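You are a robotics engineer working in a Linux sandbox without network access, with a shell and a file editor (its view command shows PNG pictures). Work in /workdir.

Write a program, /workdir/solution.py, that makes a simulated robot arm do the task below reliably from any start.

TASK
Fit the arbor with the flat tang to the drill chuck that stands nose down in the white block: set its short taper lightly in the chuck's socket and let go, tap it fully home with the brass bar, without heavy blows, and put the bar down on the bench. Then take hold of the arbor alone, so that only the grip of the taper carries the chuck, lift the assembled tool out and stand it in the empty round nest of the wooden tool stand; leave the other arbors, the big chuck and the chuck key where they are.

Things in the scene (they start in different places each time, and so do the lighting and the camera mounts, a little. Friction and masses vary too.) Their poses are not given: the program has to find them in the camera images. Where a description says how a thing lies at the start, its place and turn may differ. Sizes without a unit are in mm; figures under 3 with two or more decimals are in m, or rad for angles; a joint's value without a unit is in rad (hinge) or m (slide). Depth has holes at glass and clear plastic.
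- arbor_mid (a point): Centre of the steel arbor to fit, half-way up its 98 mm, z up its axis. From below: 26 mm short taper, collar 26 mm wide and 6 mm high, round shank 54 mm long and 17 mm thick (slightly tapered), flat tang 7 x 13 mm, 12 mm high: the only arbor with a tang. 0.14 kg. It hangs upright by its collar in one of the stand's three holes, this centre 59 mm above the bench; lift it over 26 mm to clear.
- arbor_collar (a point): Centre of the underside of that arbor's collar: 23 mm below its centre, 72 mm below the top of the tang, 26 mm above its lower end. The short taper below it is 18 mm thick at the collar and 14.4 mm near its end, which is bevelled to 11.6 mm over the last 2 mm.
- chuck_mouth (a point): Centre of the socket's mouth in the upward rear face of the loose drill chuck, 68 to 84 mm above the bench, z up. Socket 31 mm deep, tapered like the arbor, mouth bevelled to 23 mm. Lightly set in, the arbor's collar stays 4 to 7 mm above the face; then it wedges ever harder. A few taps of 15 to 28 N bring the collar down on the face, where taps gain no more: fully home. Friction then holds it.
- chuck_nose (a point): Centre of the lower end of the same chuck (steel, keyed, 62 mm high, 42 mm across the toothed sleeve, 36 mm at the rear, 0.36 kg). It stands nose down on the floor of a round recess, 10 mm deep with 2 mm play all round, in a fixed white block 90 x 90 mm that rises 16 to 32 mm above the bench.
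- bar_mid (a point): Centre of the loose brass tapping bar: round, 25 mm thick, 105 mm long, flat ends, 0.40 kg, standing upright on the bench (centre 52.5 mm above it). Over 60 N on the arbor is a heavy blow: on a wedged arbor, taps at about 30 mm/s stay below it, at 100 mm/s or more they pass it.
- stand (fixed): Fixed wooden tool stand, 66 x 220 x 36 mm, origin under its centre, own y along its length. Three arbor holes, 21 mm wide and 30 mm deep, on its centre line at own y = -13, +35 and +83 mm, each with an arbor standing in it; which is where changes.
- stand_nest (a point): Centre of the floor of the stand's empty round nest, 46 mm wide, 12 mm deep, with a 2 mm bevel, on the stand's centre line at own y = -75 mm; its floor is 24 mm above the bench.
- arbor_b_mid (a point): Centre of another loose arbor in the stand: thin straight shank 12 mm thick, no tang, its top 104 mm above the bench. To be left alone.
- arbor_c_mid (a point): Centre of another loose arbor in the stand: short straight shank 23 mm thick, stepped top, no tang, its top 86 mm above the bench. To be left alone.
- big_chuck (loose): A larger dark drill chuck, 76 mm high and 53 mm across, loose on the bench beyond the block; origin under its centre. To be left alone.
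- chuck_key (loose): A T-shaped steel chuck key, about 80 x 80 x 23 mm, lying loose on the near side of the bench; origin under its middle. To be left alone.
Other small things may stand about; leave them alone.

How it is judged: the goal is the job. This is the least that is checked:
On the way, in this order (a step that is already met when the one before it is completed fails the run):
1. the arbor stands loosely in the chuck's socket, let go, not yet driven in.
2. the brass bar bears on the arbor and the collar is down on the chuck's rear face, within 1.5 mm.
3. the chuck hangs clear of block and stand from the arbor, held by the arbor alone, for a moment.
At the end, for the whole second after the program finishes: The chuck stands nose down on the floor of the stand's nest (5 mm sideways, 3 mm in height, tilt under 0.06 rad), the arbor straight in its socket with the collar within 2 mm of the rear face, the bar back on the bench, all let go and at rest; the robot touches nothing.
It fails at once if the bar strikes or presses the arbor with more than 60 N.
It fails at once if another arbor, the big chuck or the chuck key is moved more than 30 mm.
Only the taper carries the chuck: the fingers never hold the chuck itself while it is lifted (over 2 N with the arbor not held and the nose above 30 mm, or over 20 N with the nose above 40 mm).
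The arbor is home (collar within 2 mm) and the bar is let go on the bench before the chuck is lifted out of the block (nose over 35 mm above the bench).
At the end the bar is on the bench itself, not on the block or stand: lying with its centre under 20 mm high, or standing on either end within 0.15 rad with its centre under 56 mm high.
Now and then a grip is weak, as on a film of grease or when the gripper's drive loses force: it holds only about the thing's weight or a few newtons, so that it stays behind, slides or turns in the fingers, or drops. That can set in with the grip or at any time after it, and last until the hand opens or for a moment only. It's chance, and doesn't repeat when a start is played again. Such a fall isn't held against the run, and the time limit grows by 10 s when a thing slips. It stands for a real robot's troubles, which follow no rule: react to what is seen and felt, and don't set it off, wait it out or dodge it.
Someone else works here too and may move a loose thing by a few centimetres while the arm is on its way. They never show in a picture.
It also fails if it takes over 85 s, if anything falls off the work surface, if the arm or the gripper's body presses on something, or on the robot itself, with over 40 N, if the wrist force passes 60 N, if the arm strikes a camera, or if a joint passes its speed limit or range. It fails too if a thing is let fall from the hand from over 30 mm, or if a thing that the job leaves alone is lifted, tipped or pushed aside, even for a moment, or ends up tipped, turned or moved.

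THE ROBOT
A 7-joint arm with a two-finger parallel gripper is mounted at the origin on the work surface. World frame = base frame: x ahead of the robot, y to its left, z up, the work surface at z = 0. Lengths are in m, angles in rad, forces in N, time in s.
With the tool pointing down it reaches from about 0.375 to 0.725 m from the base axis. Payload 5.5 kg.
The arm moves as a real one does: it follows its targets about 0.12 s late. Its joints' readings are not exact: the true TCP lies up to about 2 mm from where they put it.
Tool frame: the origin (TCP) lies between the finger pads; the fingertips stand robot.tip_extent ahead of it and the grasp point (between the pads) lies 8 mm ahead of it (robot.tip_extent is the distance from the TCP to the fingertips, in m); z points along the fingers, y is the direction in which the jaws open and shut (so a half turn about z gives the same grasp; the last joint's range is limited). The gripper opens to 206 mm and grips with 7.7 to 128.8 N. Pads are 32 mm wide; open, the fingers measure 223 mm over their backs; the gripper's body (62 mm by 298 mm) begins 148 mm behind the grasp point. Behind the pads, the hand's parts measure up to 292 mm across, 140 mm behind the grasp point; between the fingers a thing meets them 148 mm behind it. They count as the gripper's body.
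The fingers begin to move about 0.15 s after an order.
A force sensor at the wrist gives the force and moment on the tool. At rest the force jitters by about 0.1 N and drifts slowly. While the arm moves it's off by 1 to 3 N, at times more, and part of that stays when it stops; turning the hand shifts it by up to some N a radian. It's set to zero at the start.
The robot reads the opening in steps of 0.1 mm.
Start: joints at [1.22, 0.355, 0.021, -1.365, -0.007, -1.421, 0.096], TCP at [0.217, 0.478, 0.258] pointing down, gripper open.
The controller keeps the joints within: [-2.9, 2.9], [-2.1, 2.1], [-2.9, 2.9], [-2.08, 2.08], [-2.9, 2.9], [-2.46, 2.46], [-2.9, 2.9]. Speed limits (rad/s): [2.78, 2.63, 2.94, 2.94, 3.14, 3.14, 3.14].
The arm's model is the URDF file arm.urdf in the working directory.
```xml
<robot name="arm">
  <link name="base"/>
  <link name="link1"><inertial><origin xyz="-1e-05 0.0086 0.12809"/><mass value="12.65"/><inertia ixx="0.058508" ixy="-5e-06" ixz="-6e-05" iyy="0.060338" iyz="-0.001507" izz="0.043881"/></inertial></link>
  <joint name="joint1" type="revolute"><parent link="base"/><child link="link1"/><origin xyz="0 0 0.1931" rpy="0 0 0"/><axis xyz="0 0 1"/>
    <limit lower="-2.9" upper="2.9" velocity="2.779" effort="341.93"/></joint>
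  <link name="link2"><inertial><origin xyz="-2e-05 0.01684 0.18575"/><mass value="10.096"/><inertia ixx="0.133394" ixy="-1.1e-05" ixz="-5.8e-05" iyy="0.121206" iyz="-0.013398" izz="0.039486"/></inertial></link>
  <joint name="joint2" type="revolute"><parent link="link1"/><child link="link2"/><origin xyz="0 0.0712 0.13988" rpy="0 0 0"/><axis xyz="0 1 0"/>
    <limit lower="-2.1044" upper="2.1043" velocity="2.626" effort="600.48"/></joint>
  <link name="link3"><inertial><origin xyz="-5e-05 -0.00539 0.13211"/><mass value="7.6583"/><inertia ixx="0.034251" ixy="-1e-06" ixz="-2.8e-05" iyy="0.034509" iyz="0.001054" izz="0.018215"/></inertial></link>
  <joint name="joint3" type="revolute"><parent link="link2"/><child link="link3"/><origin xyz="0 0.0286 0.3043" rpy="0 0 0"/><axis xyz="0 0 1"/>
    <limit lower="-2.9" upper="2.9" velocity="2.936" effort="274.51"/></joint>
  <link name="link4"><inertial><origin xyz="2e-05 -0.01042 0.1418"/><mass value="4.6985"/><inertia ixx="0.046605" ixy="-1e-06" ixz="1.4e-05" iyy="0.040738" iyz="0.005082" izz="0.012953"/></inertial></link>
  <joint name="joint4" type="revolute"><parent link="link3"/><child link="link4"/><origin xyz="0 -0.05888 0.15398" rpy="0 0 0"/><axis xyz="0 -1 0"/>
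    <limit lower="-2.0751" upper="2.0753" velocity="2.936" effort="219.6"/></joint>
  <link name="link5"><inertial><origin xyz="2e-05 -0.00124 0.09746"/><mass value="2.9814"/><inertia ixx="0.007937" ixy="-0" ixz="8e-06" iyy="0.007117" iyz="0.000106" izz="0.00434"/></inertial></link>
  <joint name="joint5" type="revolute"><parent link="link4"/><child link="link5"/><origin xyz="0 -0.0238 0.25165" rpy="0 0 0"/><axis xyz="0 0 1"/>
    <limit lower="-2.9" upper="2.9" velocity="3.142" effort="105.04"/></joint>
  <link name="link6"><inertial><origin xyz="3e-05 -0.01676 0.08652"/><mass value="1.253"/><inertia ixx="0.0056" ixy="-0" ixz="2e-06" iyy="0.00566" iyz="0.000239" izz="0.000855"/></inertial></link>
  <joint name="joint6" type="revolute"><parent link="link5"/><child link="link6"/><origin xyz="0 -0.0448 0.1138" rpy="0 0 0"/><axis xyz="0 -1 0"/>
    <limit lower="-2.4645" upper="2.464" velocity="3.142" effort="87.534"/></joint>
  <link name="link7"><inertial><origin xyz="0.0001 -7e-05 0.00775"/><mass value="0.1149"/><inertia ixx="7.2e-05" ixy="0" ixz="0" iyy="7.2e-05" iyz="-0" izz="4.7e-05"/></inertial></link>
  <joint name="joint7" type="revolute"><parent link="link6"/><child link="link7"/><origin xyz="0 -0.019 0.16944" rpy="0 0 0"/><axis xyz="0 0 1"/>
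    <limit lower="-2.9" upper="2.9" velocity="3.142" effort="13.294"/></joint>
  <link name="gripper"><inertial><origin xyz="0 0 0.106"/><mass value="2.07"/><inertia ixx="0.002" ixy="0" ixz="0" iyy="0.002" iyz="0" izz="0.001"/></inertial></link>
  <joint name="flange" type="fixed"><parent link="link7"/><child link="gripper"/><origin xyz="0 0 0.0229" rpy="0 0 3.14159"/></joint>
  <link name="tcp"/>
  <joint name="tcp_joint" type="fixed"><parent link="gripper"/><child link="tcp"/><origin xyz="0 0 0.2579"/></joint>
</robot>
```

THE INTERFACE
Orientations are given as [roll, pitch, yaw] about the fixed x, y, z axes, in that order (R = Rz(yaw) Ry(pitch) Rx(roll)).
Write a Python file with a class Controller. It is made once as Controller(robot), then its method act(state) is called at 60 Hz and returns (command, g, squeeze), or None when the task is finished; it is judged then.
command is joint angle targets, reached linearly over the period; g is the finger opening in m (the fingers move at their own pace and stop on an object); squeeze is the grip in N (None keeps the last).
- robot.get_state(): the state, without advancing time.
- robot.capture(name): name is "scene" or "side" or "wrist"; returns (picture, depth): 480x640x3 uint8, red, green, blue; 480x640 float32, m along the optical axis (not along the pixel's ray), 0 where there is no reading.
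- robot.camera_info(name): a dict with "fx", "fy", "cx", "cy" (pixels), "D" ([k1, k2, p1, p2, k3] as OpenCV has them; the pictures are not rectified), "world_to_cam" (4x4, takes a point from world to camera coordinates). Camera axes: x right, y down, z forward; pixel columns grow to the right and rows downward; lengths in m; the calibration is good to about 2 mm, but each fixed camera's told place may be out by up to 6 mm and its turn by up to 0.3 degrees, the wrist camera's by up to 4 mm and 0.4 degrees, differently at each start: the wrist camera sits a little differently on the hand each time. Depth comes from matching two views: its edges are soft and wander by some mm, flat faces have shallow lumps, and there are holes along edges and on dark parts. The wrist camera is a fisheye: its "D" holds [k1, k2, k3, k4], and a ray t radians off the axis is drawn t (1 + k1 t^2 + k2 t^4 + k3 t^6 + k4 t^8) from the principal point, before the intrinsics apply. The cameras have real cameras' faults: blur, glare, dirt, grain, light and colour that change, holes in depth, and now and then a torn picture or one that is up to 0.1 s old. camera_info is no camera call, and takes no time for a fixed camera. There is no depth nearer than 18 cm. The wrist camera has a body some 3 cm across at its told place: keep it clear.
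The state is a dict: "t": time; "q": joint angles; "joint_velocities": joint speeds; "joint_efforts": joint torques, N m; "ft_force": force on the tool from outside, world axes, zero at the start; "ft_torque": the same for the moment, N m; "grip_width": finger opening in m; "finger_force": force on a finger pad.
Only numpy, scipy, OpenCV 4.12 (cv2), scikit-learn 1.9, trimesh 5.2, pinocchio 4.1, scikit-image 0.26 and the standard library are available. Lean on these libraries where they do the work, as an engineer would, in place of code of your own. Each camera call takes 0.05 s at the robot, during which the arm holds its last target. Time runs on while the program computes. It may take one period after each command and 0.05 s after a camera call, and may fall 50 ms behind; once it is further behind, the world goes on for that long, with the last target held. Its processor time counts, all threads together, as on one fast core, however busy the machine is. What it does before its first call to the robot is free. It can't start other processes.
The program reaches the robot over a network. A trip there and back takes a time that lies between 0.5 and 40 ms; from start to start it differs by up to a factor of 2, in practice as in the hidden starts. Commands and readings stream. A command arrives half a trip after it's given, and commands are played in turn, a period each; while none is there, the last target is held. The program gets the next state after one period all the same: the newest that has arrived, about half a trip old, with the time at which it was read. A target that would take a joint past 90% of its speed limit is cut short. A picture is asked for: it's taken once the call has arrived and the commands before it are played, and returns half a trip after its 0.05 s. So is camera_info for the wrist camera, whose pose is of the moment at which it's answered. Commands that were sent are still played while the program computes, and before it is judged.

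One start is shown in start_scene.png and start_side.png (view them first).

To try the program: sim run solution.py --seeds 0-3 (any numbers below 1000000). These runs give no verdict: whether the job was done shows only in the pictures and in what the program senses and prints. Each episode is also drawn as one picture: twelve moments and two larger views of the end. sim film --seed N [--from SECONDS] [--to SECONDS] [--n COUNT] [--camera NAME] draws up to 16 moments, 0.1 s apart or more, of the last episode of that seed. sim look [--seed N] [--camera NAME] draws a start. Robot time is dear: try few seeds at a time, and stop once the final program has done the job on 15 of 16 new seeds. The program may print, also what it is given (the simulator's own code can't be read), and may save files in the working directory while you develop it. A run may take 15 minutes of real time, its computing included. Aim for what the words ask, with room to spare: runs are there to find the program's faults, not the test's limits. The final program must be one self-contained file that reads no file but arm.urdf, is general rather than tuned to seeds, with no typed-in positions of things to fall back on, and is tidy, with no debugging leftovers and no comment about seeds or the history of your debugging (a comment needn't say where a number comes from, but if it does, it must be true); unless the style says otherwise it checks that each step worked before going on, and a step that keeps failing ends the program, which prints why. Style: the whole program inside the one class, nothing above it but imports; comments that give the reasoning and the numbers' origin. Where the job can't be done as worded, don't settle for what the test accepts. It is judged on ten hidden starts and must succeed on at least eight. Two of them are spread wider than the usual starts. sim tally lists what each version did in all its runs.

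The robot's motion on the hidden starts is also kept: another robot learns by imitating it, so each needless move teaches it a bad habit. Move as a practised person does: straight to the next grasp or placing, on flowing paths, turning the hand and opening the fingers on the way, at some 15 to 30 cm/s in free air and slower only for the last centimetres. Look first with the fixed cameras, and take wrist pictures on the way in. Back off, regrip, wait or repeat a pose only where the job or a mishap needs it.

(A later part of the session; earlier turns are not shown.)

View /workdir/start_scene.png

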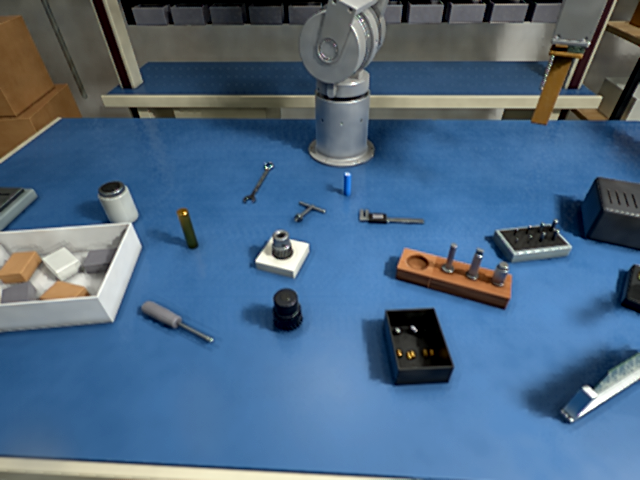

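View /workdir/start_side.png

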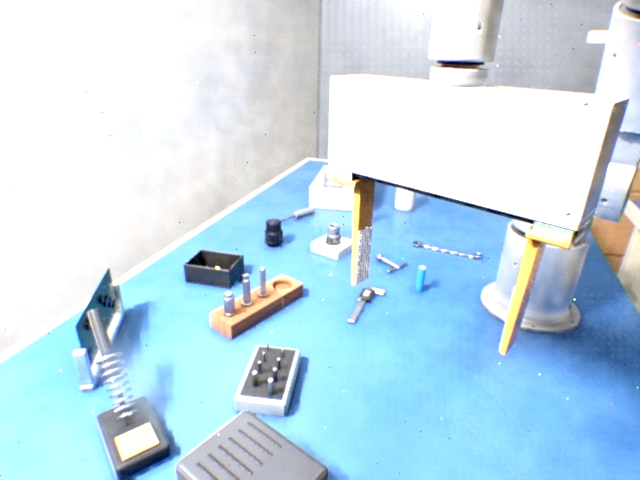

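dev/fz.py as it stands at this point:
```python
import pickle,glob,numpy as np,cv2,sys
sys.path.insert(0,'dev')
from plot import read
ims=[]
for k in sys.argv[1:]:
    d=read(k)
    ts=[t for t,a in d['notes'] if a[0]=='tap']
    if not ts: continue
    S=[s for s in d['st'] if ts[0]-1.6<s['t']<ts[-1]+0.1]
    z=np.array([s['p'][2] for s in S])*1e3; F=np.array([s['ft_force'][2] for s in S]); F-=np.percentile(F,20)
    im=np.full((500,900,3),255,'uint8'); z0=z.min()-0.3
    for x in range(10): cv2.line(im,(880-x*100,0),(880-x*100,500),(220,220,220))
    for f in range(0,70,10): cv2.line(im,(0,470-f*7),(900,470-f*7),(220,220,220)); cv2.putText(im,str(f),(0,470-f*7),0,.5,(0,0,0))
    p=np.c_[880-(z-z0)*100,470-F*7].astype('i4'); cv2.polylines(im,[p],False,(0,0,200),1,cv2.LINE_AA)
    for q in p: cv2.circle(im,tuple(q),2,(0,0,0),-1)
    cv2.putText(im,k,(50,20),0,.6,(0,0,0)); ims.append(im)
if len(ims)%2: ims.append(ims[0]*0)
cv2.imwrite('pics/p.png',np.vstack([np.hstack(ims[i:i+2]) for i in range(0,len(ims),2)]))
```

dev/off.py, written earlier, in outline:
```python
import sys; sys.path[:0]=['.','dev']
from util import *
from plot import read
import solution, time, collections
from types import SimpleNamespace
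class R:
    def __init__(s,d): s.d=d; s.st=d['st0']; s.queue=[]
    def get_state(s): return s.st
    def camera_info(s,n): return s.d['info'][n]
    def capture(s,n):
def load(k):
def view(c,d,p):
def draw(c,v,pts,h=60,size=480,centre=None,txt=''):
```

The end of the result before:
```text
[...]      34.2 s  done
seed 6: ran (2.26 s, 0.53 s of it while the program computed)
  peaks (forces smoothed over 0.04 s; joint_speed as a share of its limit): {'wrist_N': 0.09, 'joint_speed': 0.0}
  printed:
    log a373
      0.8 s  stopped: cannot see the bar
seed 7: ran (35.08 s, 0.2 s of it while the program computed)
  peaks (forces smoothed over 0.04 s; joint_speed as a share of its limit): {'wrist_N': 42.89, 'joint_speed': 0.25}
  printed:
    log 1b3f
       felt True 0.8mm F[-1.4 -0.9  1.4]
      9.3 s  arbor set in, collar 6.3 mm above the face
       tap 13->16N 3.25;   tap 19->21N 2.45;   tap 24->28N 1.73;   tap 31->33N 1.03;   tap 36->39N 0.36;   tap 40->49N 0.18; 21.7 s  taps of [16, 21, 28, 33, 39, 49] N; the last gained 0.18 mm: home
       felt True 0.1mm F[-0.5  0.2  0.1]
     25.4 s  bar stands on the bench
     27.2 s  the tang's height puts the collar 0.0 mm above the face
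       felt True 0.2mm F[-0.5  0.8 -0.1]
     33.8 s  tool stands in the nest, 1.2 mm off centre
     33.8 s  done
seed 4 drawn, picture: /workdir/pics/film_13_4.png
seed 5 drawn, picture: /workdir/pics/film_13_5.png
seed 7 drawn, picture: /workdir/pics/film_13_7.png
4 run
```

```bash
cd /workdir; sed -i 's/ts\[0\]-1.6/ts[0]-1.9/' dev/fz.py; python3 dev/fz.py bab9 7478 1b3f; python3 dev/plot.py bab9 22 35 pics/p2.png; cat > dev/a.py <<'E'
from off import *
c,d=load('a373'); ims=[]
for p in d['pics'][1:]:
    v=view(c,d,p); P=c.workspace(v)
    for top in c.peaks(P,0.085,0.118):
        away=c.apart(P,top); body=P[(away<0.018)&(P[:,2]>0.05)]; ring=P[(away>0.025)&(away<0.045),2]
        print(top,len(body),np.percentile(body[:,3],[25,50,75,90]),np.mean(ring<0.02),(body[:,2]>0.085).sum())
    print()
    ims.append(draw(c,v,np.array([[.56,-.217,.05]]),30))
sheet(ims)
for k in ['bab9','7478','1b3f','d5b5','d7ce']:
    c,d=load(k); v=view(c,d,[p for p in d['pics'] if p['n']=='scene'][0]); P=c.workspace(v); b=c.find_bar(P); body=P[(c.apart(P,b)<0.018)&(P[:,2]>0.05)]; print(k,len(body),np.percentile(body[:,3],[25,50,75,90]),(body[:,2]>0.085).sum())
E
python3 dev/a.py
```

View /workdir/pics/p.png

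View /workdir/pics/p2.png

View /workdir/pics/t.png

```text
[ 0.389  -0.5544  0.1019] 141 [-0.0329 -0.0113  0.0093  0.0222] 0.3824175824175824 140
[ 0.563  -0.2185  0.1028] 184 [-0.0915 -0.0333  0.1342  0.3465] 0.9520661157024793 75
[0.3575 0.6262 0.0969] 132 [-0.0507 -0.0263 -0.0037  0.0213] 0.3654618473895582 112
[0.3981 0.6314 0.0958] 130 [-0.0216 -0.0023  0.0264  0.0424] 0.2294407894736842 130
[0.4416 0.1512 0.0945] 101 [-0.0899 -0.0654  0.0172  0.0685] 0.2705718270571827 23
[0.4322 0.6297 0.0938] 340 [-0.1742 -0.0847 -0.0454 -0.0163] 0.38114754098360654 143
[ 0.3993 -0.5821  0.0939] 113 [-0.0393 -0.0187  0.      0.0189] 0.173828125 65
[0.4104 0.5986 0.0937] 210 [-0.1889 -0.0685 -0.0039  0.0214] 0.39630390143737165 127
[0.3104 0.6314 0.0909] 63 [-0.1378 -0.0893 -0.0203  0.0046] 0.5400696864111498 31
[0.4392 0.2027 0.0889] 48 [-0.1698 -0.1143  0.0406  0.0979] 0.3313953488372093 8
[0.4334 0.6015 0.0891] 317 [-0.2131 -0.1478 -0.069  -0.035 ] 0.45151515151515154 107

[ 0.5628 -0.2182  0.1052] 193 [-0.0692 -0.0122  0.23    0.3417] 0.9584055459272097 85
[ 0.3874 -0.5559  0.1036] 146 [-0.0185 -0.0054  0.0115  0.0317] 0.3652173913043478 143
[0.3709 0.6238 0.096 ] 139 [-0.0396 -0.0148  0.      0.0187] 0.33516483516483514 132
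[0.4273 0.634  0.0943] 292 [-0.1209 -0.0504 -0.01    0.0109] 0.336986301369863 156
[0.4433 0.153  0.0931] 89 [-0.1003 -0.0746  0.0065  0.0423] 0.3045751633986928 21
[0.4117 0.6044 0.0934] 236 [-0.157  -0.0547 -0.0146  0.0244] 0.3916015625 141
[0.3197 0.6281 0.0932] 104 [-0.1786 -0.1178 -0.0169  0.0068] 0.5358361774744027 45
[ 0.3595 -0.5915  0.0918] 12 [-0.1275 -0.1112 -0.0899 -0.0766] 0.3942307692307692 10
[0.4314 0.6027 0.0895] 337 [-0.2212 -0.1429 -0.0577 -0.0131] 0.42299794661190965 109

[ 0.5635 -0.2204  0.105 ] 214 [-0.0675 -0.0134  0.1534  0.3238] 0.9638336347197106 93
[ 0.3892 -0.5549  0.1011] 178 [-0.0358 -0.0158  0.      0.0146] 0.45408163265306123 156
[ 0.3718 -0.5832  0.0969] 34 [-0.0687 -0.0339 -0.0034  0.0258] 0.19696969696969696 34
[0.3546 0.6269 0.0965] 122 [-0.0173 -0.005   0.0118  0.022 ] 0.38493723849372385 111
[0.3976 0.6304 0.0958] 118 [-0.0383 -0.0106  0.0111  0.0318] 0.2040302267002519 118
[0.4334 0.6327 0.0943] 345 [-0.1304 -0.0408  0.0056  0.0407] 0.3669172932330827 148
[0.441  0.1513 0.0943] 92 [-0.1001 -0.0756 -0.0086  0.0494] 0.2797297297297297 20
[0.4153 0.6008 0.0938] 349 [-0.1963 -0.1282 -0.0296  0.    ] 0.4181438998957247 154
[0.3737 0.605  0.0924] 147 [-0.2054 -0.0787 -0.0123  0.0089] 0.3795275590551181 87
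[0.4382 0.203  0.0913] 68 [-0.1478 -0.0812 -0.014   0.0409] 0.3527054108216433 12
[ 0.4019 -0.5802  0.0907] 126 [-0.0386 -0.0195 -0.0043  0.0114] 0.1814814814814815 67

[ 0.5643 -0.2191  0.1032] 196 [-0.0667 -0.0135  0.1061  0.3232] 0.9584775086505191 76
[ 0.3892 -0.5547  0.1012] 170 [-0.0304 -0.0133  0.0048  0.0237] 0.46226415094339623 150
[0.4229 0.6356 0.0939] 159 [-0.0502 -0.022   0.0109  0.0412] 0.3026315789473684 139
[0.3799 0.6153 0.0947] 148 [-0.0667 -0.0217  0.0057  0.0249] 0.3585476550680787 119
[0.4457 0.1516 0.0939] 73 [-0.089  -0.0707 -0.0166  0.0428] 0.35544430538172717 16
[0.3361 0.6279 0.0937] 119 [-0.1742 -0.0323 -0.0138  0.0046] 0.48293963254593175 79
[0.4225 0.5983 0.0929] 354 [-0.2257 -0.1667 -0.0374  0.    ] 0.43681917211328974 128
[0.4381 0.2031 0.0905] 66 [-0.189  -0.1066 -0.0172  0.0732] 0.3493975903614458 12
[ 0.3908 -0.5897  0.0899] 51 [-0.037  -0.024  -0.0072  0.0078] 0.24312896405919662 33
[ 0.3418 -0.5796  0.0901] 12 [-0.1217 -0.1065 -0.076  -0.0202] 0.4294478527607362 9

bab9 146 [0.027  0.0643 0.1187 0.1907] 56
7478 202 [0.1579 0.2792 0.38   0.4125] 93
1b3f 169 [0.0588 0.0926 0.2233 0.3593] 78
d5b5 157 [0.0395 0.0918 0.1848 0.3415] 68
d7ce 191 [-0.0099  0.0601  0.2226  0.3299] 82
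```

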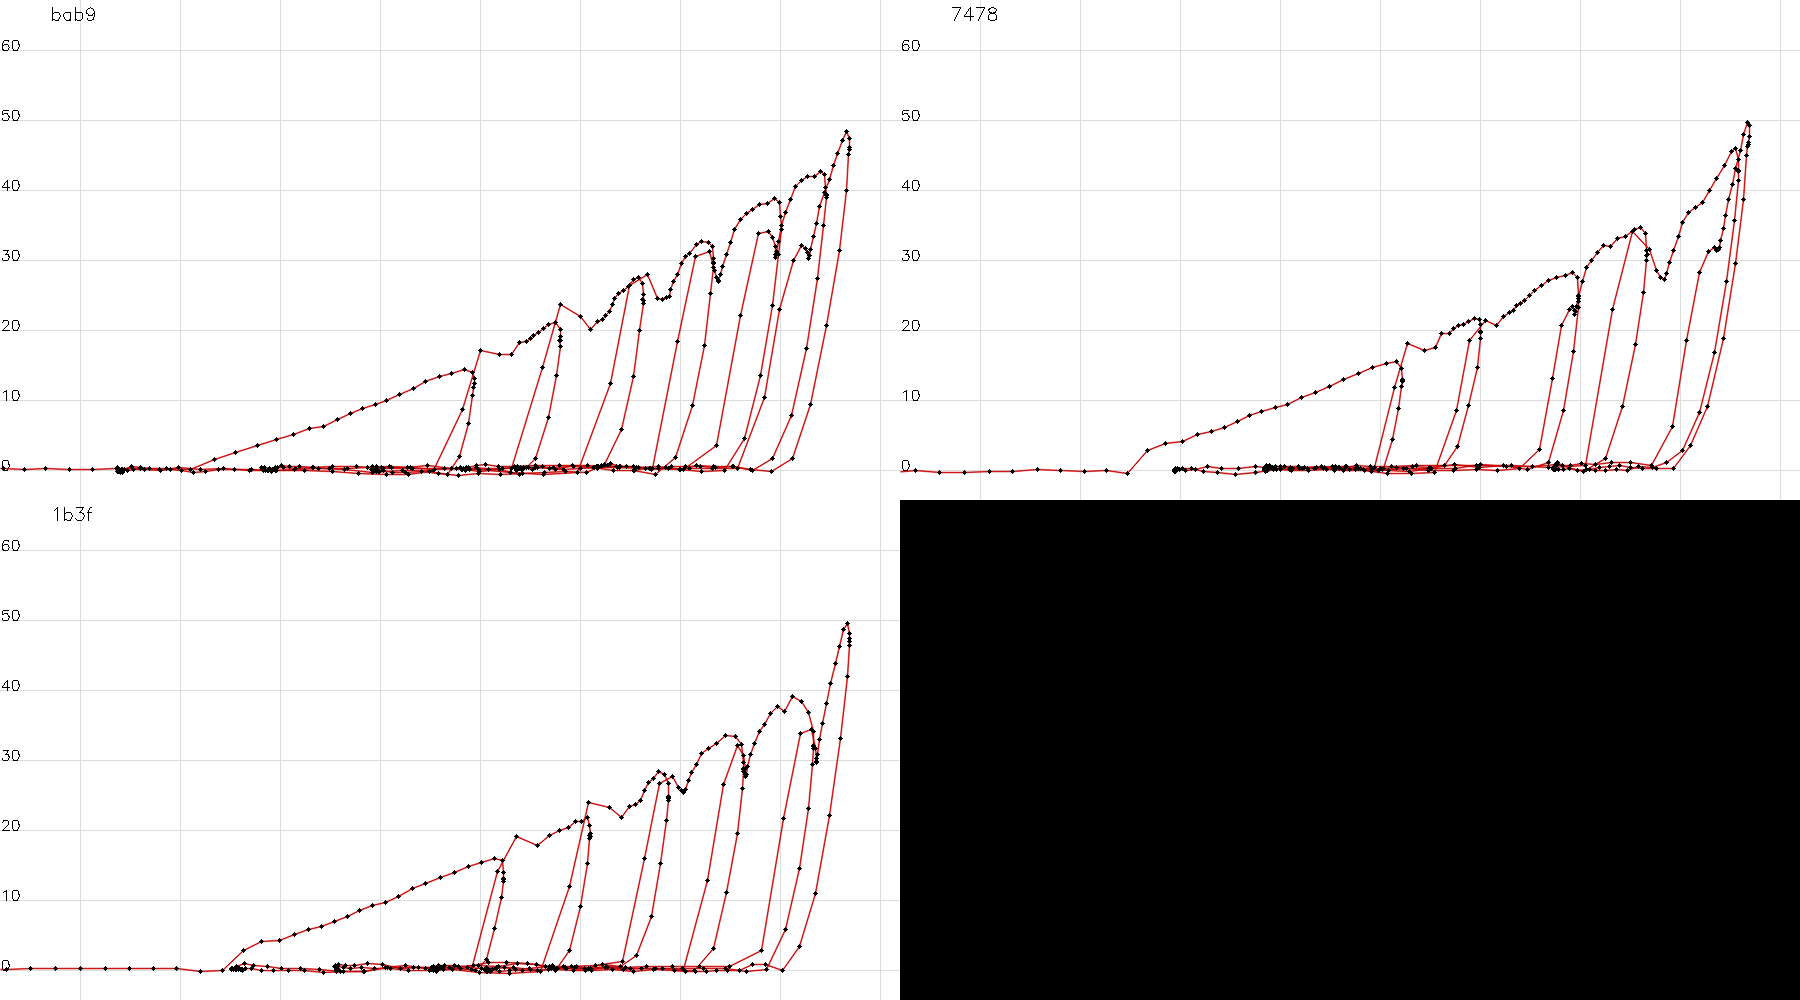

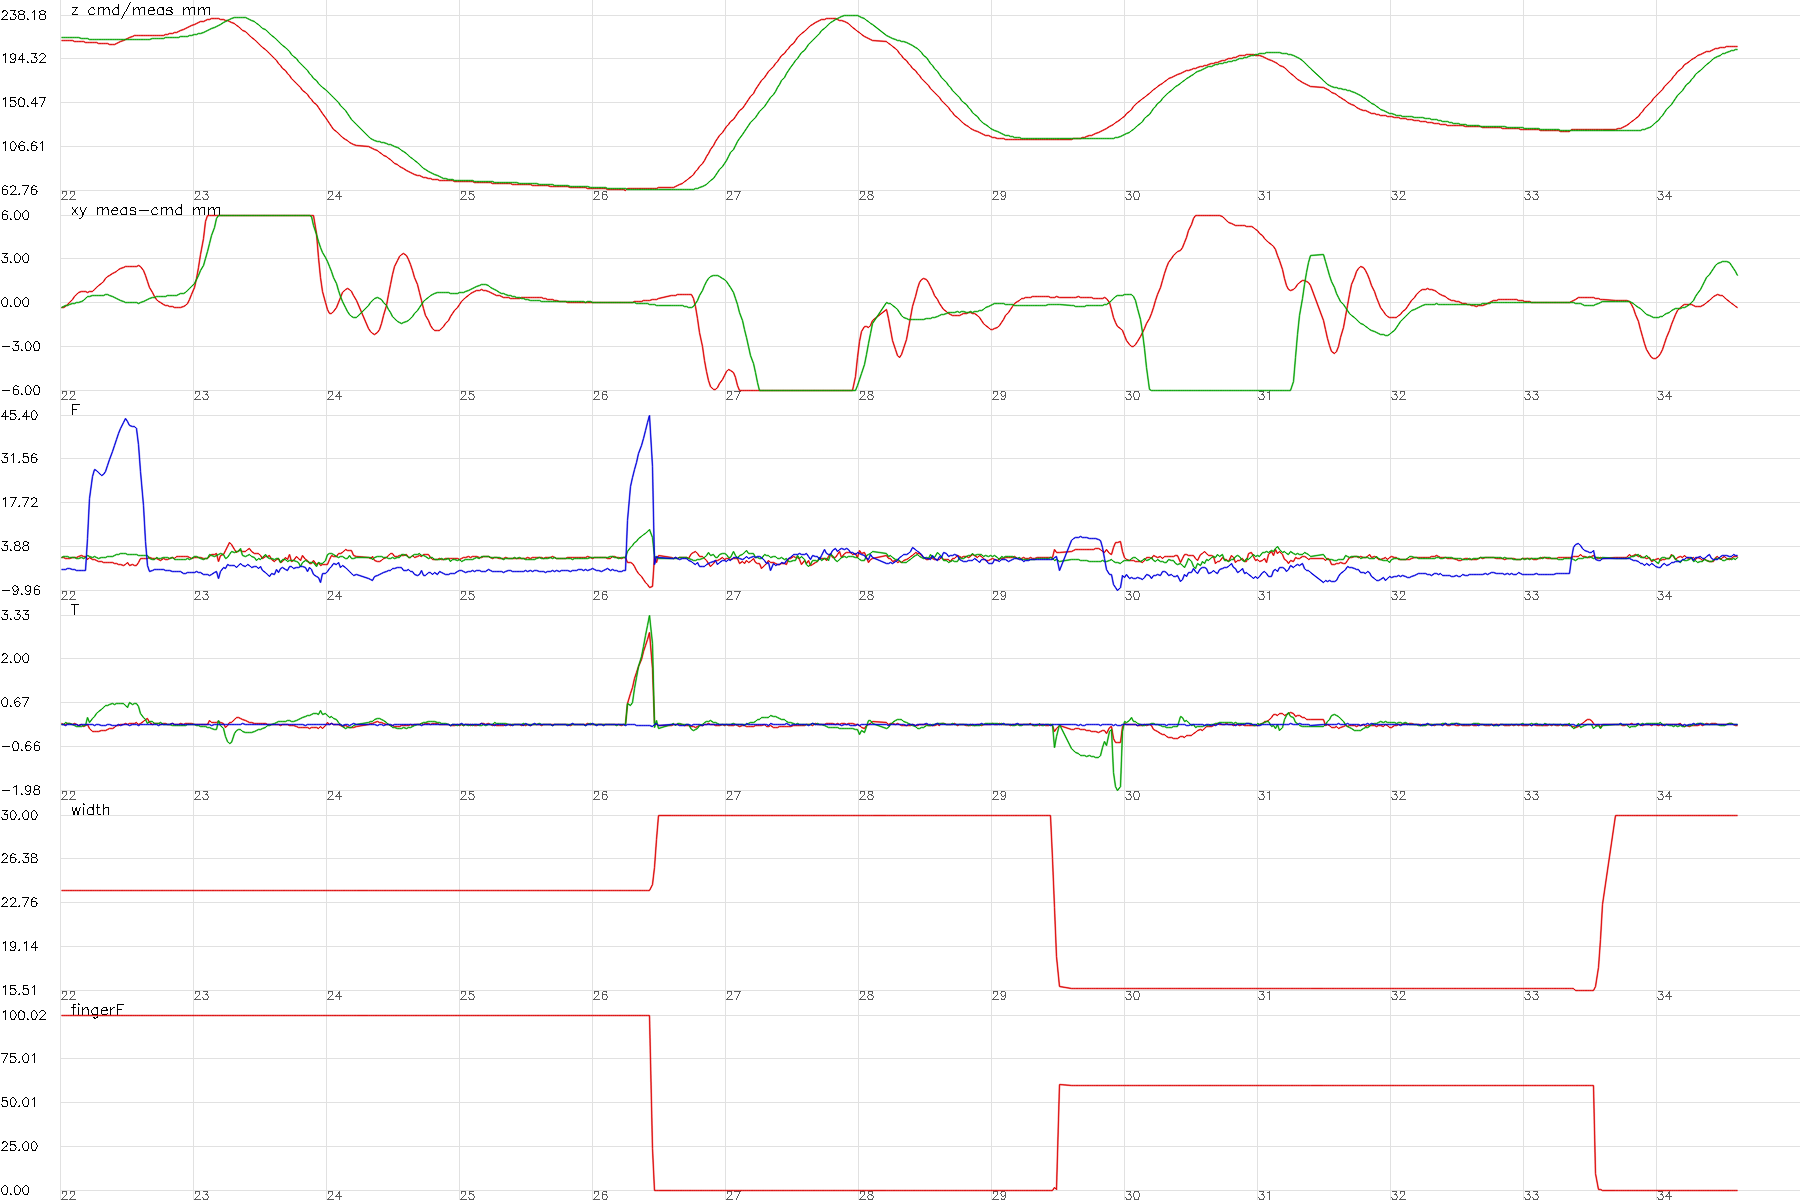

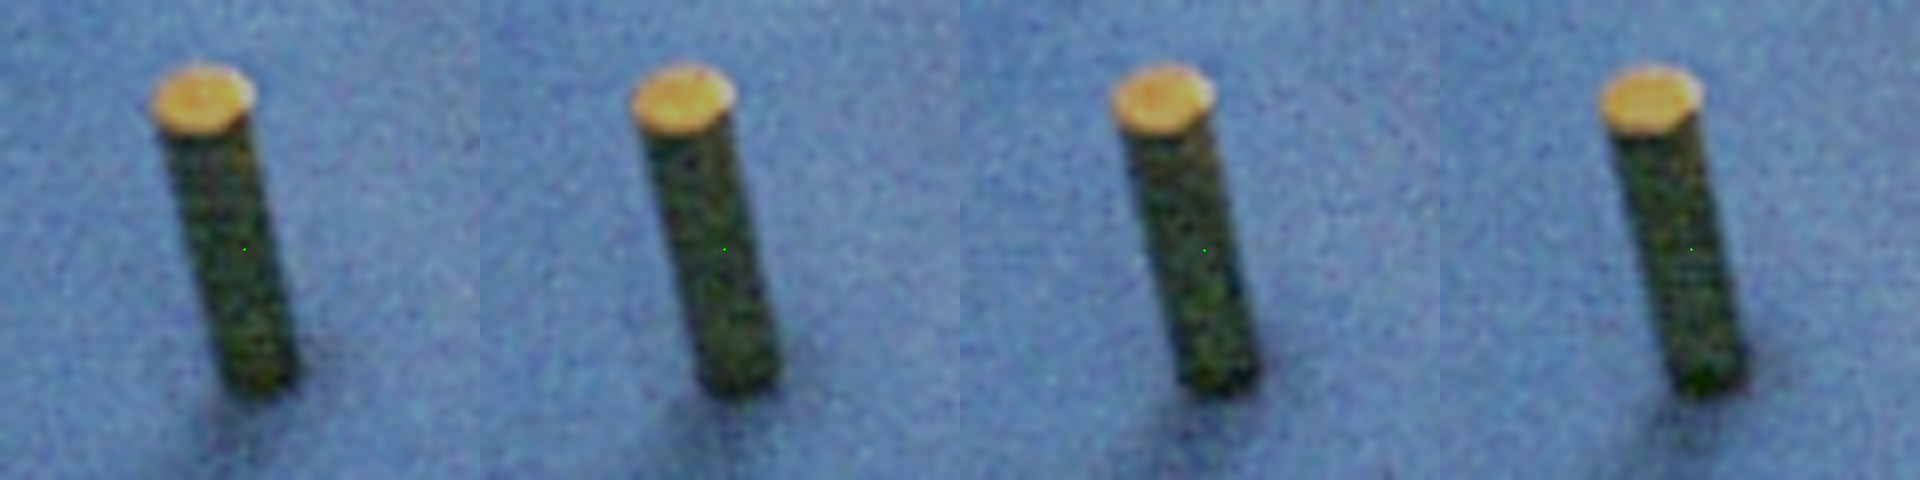

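```bash
cd /workdir; cat > dev/a.py <<'E'
from off import *
d=read('bab9')
for s in d['st']:
    if 26.15<s['t']<26.55: print(f"{s['t']:.3f} {s['cmd'][2]*1e3:.2f} {s['p'][2]*1e3:.2f}",s['ft_force'].round(1),s['grip_width'],round(s['finger_force']))
for k in ['bab9','7478','1b3f']:
    c,d=load(k)
    F=np.array([s['ft_force'] for s in d['st']]); i=np.linalg.norm(F,axis=1).argmax(); print(k,d['st'][i]['t'],F[i])
    for j,p in enumerate(d['pics']):
        if p['n']!='wrist': continue
        ld=p['load']
        if ld is None and 0.01<p['b']['grip_width']<0.026: ld=d['pics'][j+1]['load']
        if ld is None: continue
        c.mount=p['mount']; c.load=ld; v=view(c,d,p); print('  ',ld.kind,round(p['b']['t'],1),ld.end,c.fit_load(v).round(1),round(ld.depth_error,1))
E
python3 dev/a.py
```

```text
26.167 63.34 64.39 [ 0.6  0.5 -3.7] 0.02378 100
26.183 63.22 64.27 [ 0.4  0.2 -3.7] 0.02378 100
26.200 63.11 64.15 [ 0.2  0.1 -4. ] 0.02378 100
26.217 62.99 64.04 [ 0.1  0.3 -4. ] 0.02378 100
26.233 62.87 63.92 [ 0.2  0.3 -3.8] 0.02378 100
26.250 62.76 63.80 [ 0.3  0.2 -3.9] 0.02378 100
26.267 64.72 63.72 [-1.1  2.4 12.1] 0.02378 100
26.283 64.72 63.68 [-1.1  3.6 22.9] 0.02378 100
26.300 64.72 63.66 [-1.5  4.2 25.7] 0.02378 100
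26.317 64.72 63.65 [-2.6  4.9 28.3] 0.02378 100
26.333 64.72 63.64 [-3.8  5.4 30.5] 0.02378 100
26.350 64.72 63.63 [-4.6  6.2 33.2] 0.02378 100
26.367 64.72 63.63 [-5.6  6.9 35.6] 0.02378 100
26.383 64.72 63.62 [-6.6  7.5 38. ] 0.02378 100
26.400 64.72 63.61 [-7.5  7.9 40.5] 0.02378 100
26.417 64.72 63.60 [-8.3  8.5 43. ] 0.02378 100
26.433 64.72 63.60 [-9.2  9.3 45.4] 0.02378 100
26.450 64.72 63.57 [-8.8  6.8 29. ] 0.024215 24
26.467 64.72 63.49 [ 0.8  0.7 -1.9] 0.025665 0
26.483 64.72 63.51 [-1.3  0.3  0.5] 0.027985 0
26.500 64.82 63.50 [ 1.  -0.1  0.2] 0.030885 0
bab9 12.8167 [-12.5737  12.7655  55.2354]
   arbor 4.1 [-0.0025 -0.      0.062 ] [ 1.4 -0.2  0.7] -0.2
   arbor 6.3 [-0.0025 -0.      0.062 ] [ 1.7 -0.9  1.1] -0.2
   bar 12.7 [-0.0011 -0.      0.0636] [-6.4 -0.1  0.2] -0.1
   bar 14.6 [-0.0011 -0.      0.0636] [-6.9 -0.3 -0.6] -0.1
   bar 24.3 [-0.0083  0.      0.0635] [ 0.  -0.2 -1.2] -0.1
   tool 29.6 [ 0.0001 -0.      0.0984] [ 0.2 -0.8 -0.9] -0.8
   tool 31.5 [ 0.0001 -0.      0.0984] [-0.2 -1.  -1. ] -0.8
7478 21.5 [-2.081   0.9294 45.657 ]
   arbor 3.8 [-0.0016  0.      0.0618] [ 0.6 -1.9  0.6] -1.9
   arbor 6.2 [-0.0016  0.      0.0618] [ 1.1 -2.   1.2] -1.9
   bar 12.2 [ 0.0001 -0.      0.0644] [-2.1 -2.3  1. ] -2.3
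   bar 14.4 [ 0.0001 -0.      0.0644] [-3.  -2.4 -0.5] -2.3
   bar 23.6 [-0.0031  0.      0.0644] [ 1.3 -2.2  2.1] -2.3
   tool 29.2 [ 0.0006 -0.      0.0985] [ 0.1 -2.2 -1. ] -2.2
   tool 31.1 [ 0.0006 -0.      0.0985] [-0.3 -2.3 -2. ] -2.2
1b3f 21.475 [-3.1902 -0.044  45.4132]
   arbor 3.8 [-0.0001 -0.      0.0625] [1.1 1.  3.1] 1.0
   arbor 6.7 [-0.0001 -0.      0.0625] [0.6 1.1 0.8] 1.0
   bar 12.4 [-0.001  -0.      0.0639] [-0.5  1.3 -0.4] 1.3
   bar 14.6 [-0.001  -0.      0.0639] [-0.9  1.3 -0.9] 1.3
   bar 23.5 [-0.0014  0.      0.0639] [-0.1  1.2 -0.5] 1.3
   tool 28.6 [ 0.0001 -0.      0.0987] [-0.5  0.7 -0.3] 0.7
   tool 30.6 [ 0.0001 -0.      0.0987] [-0.8  0.8 -1.4] 0.7
```

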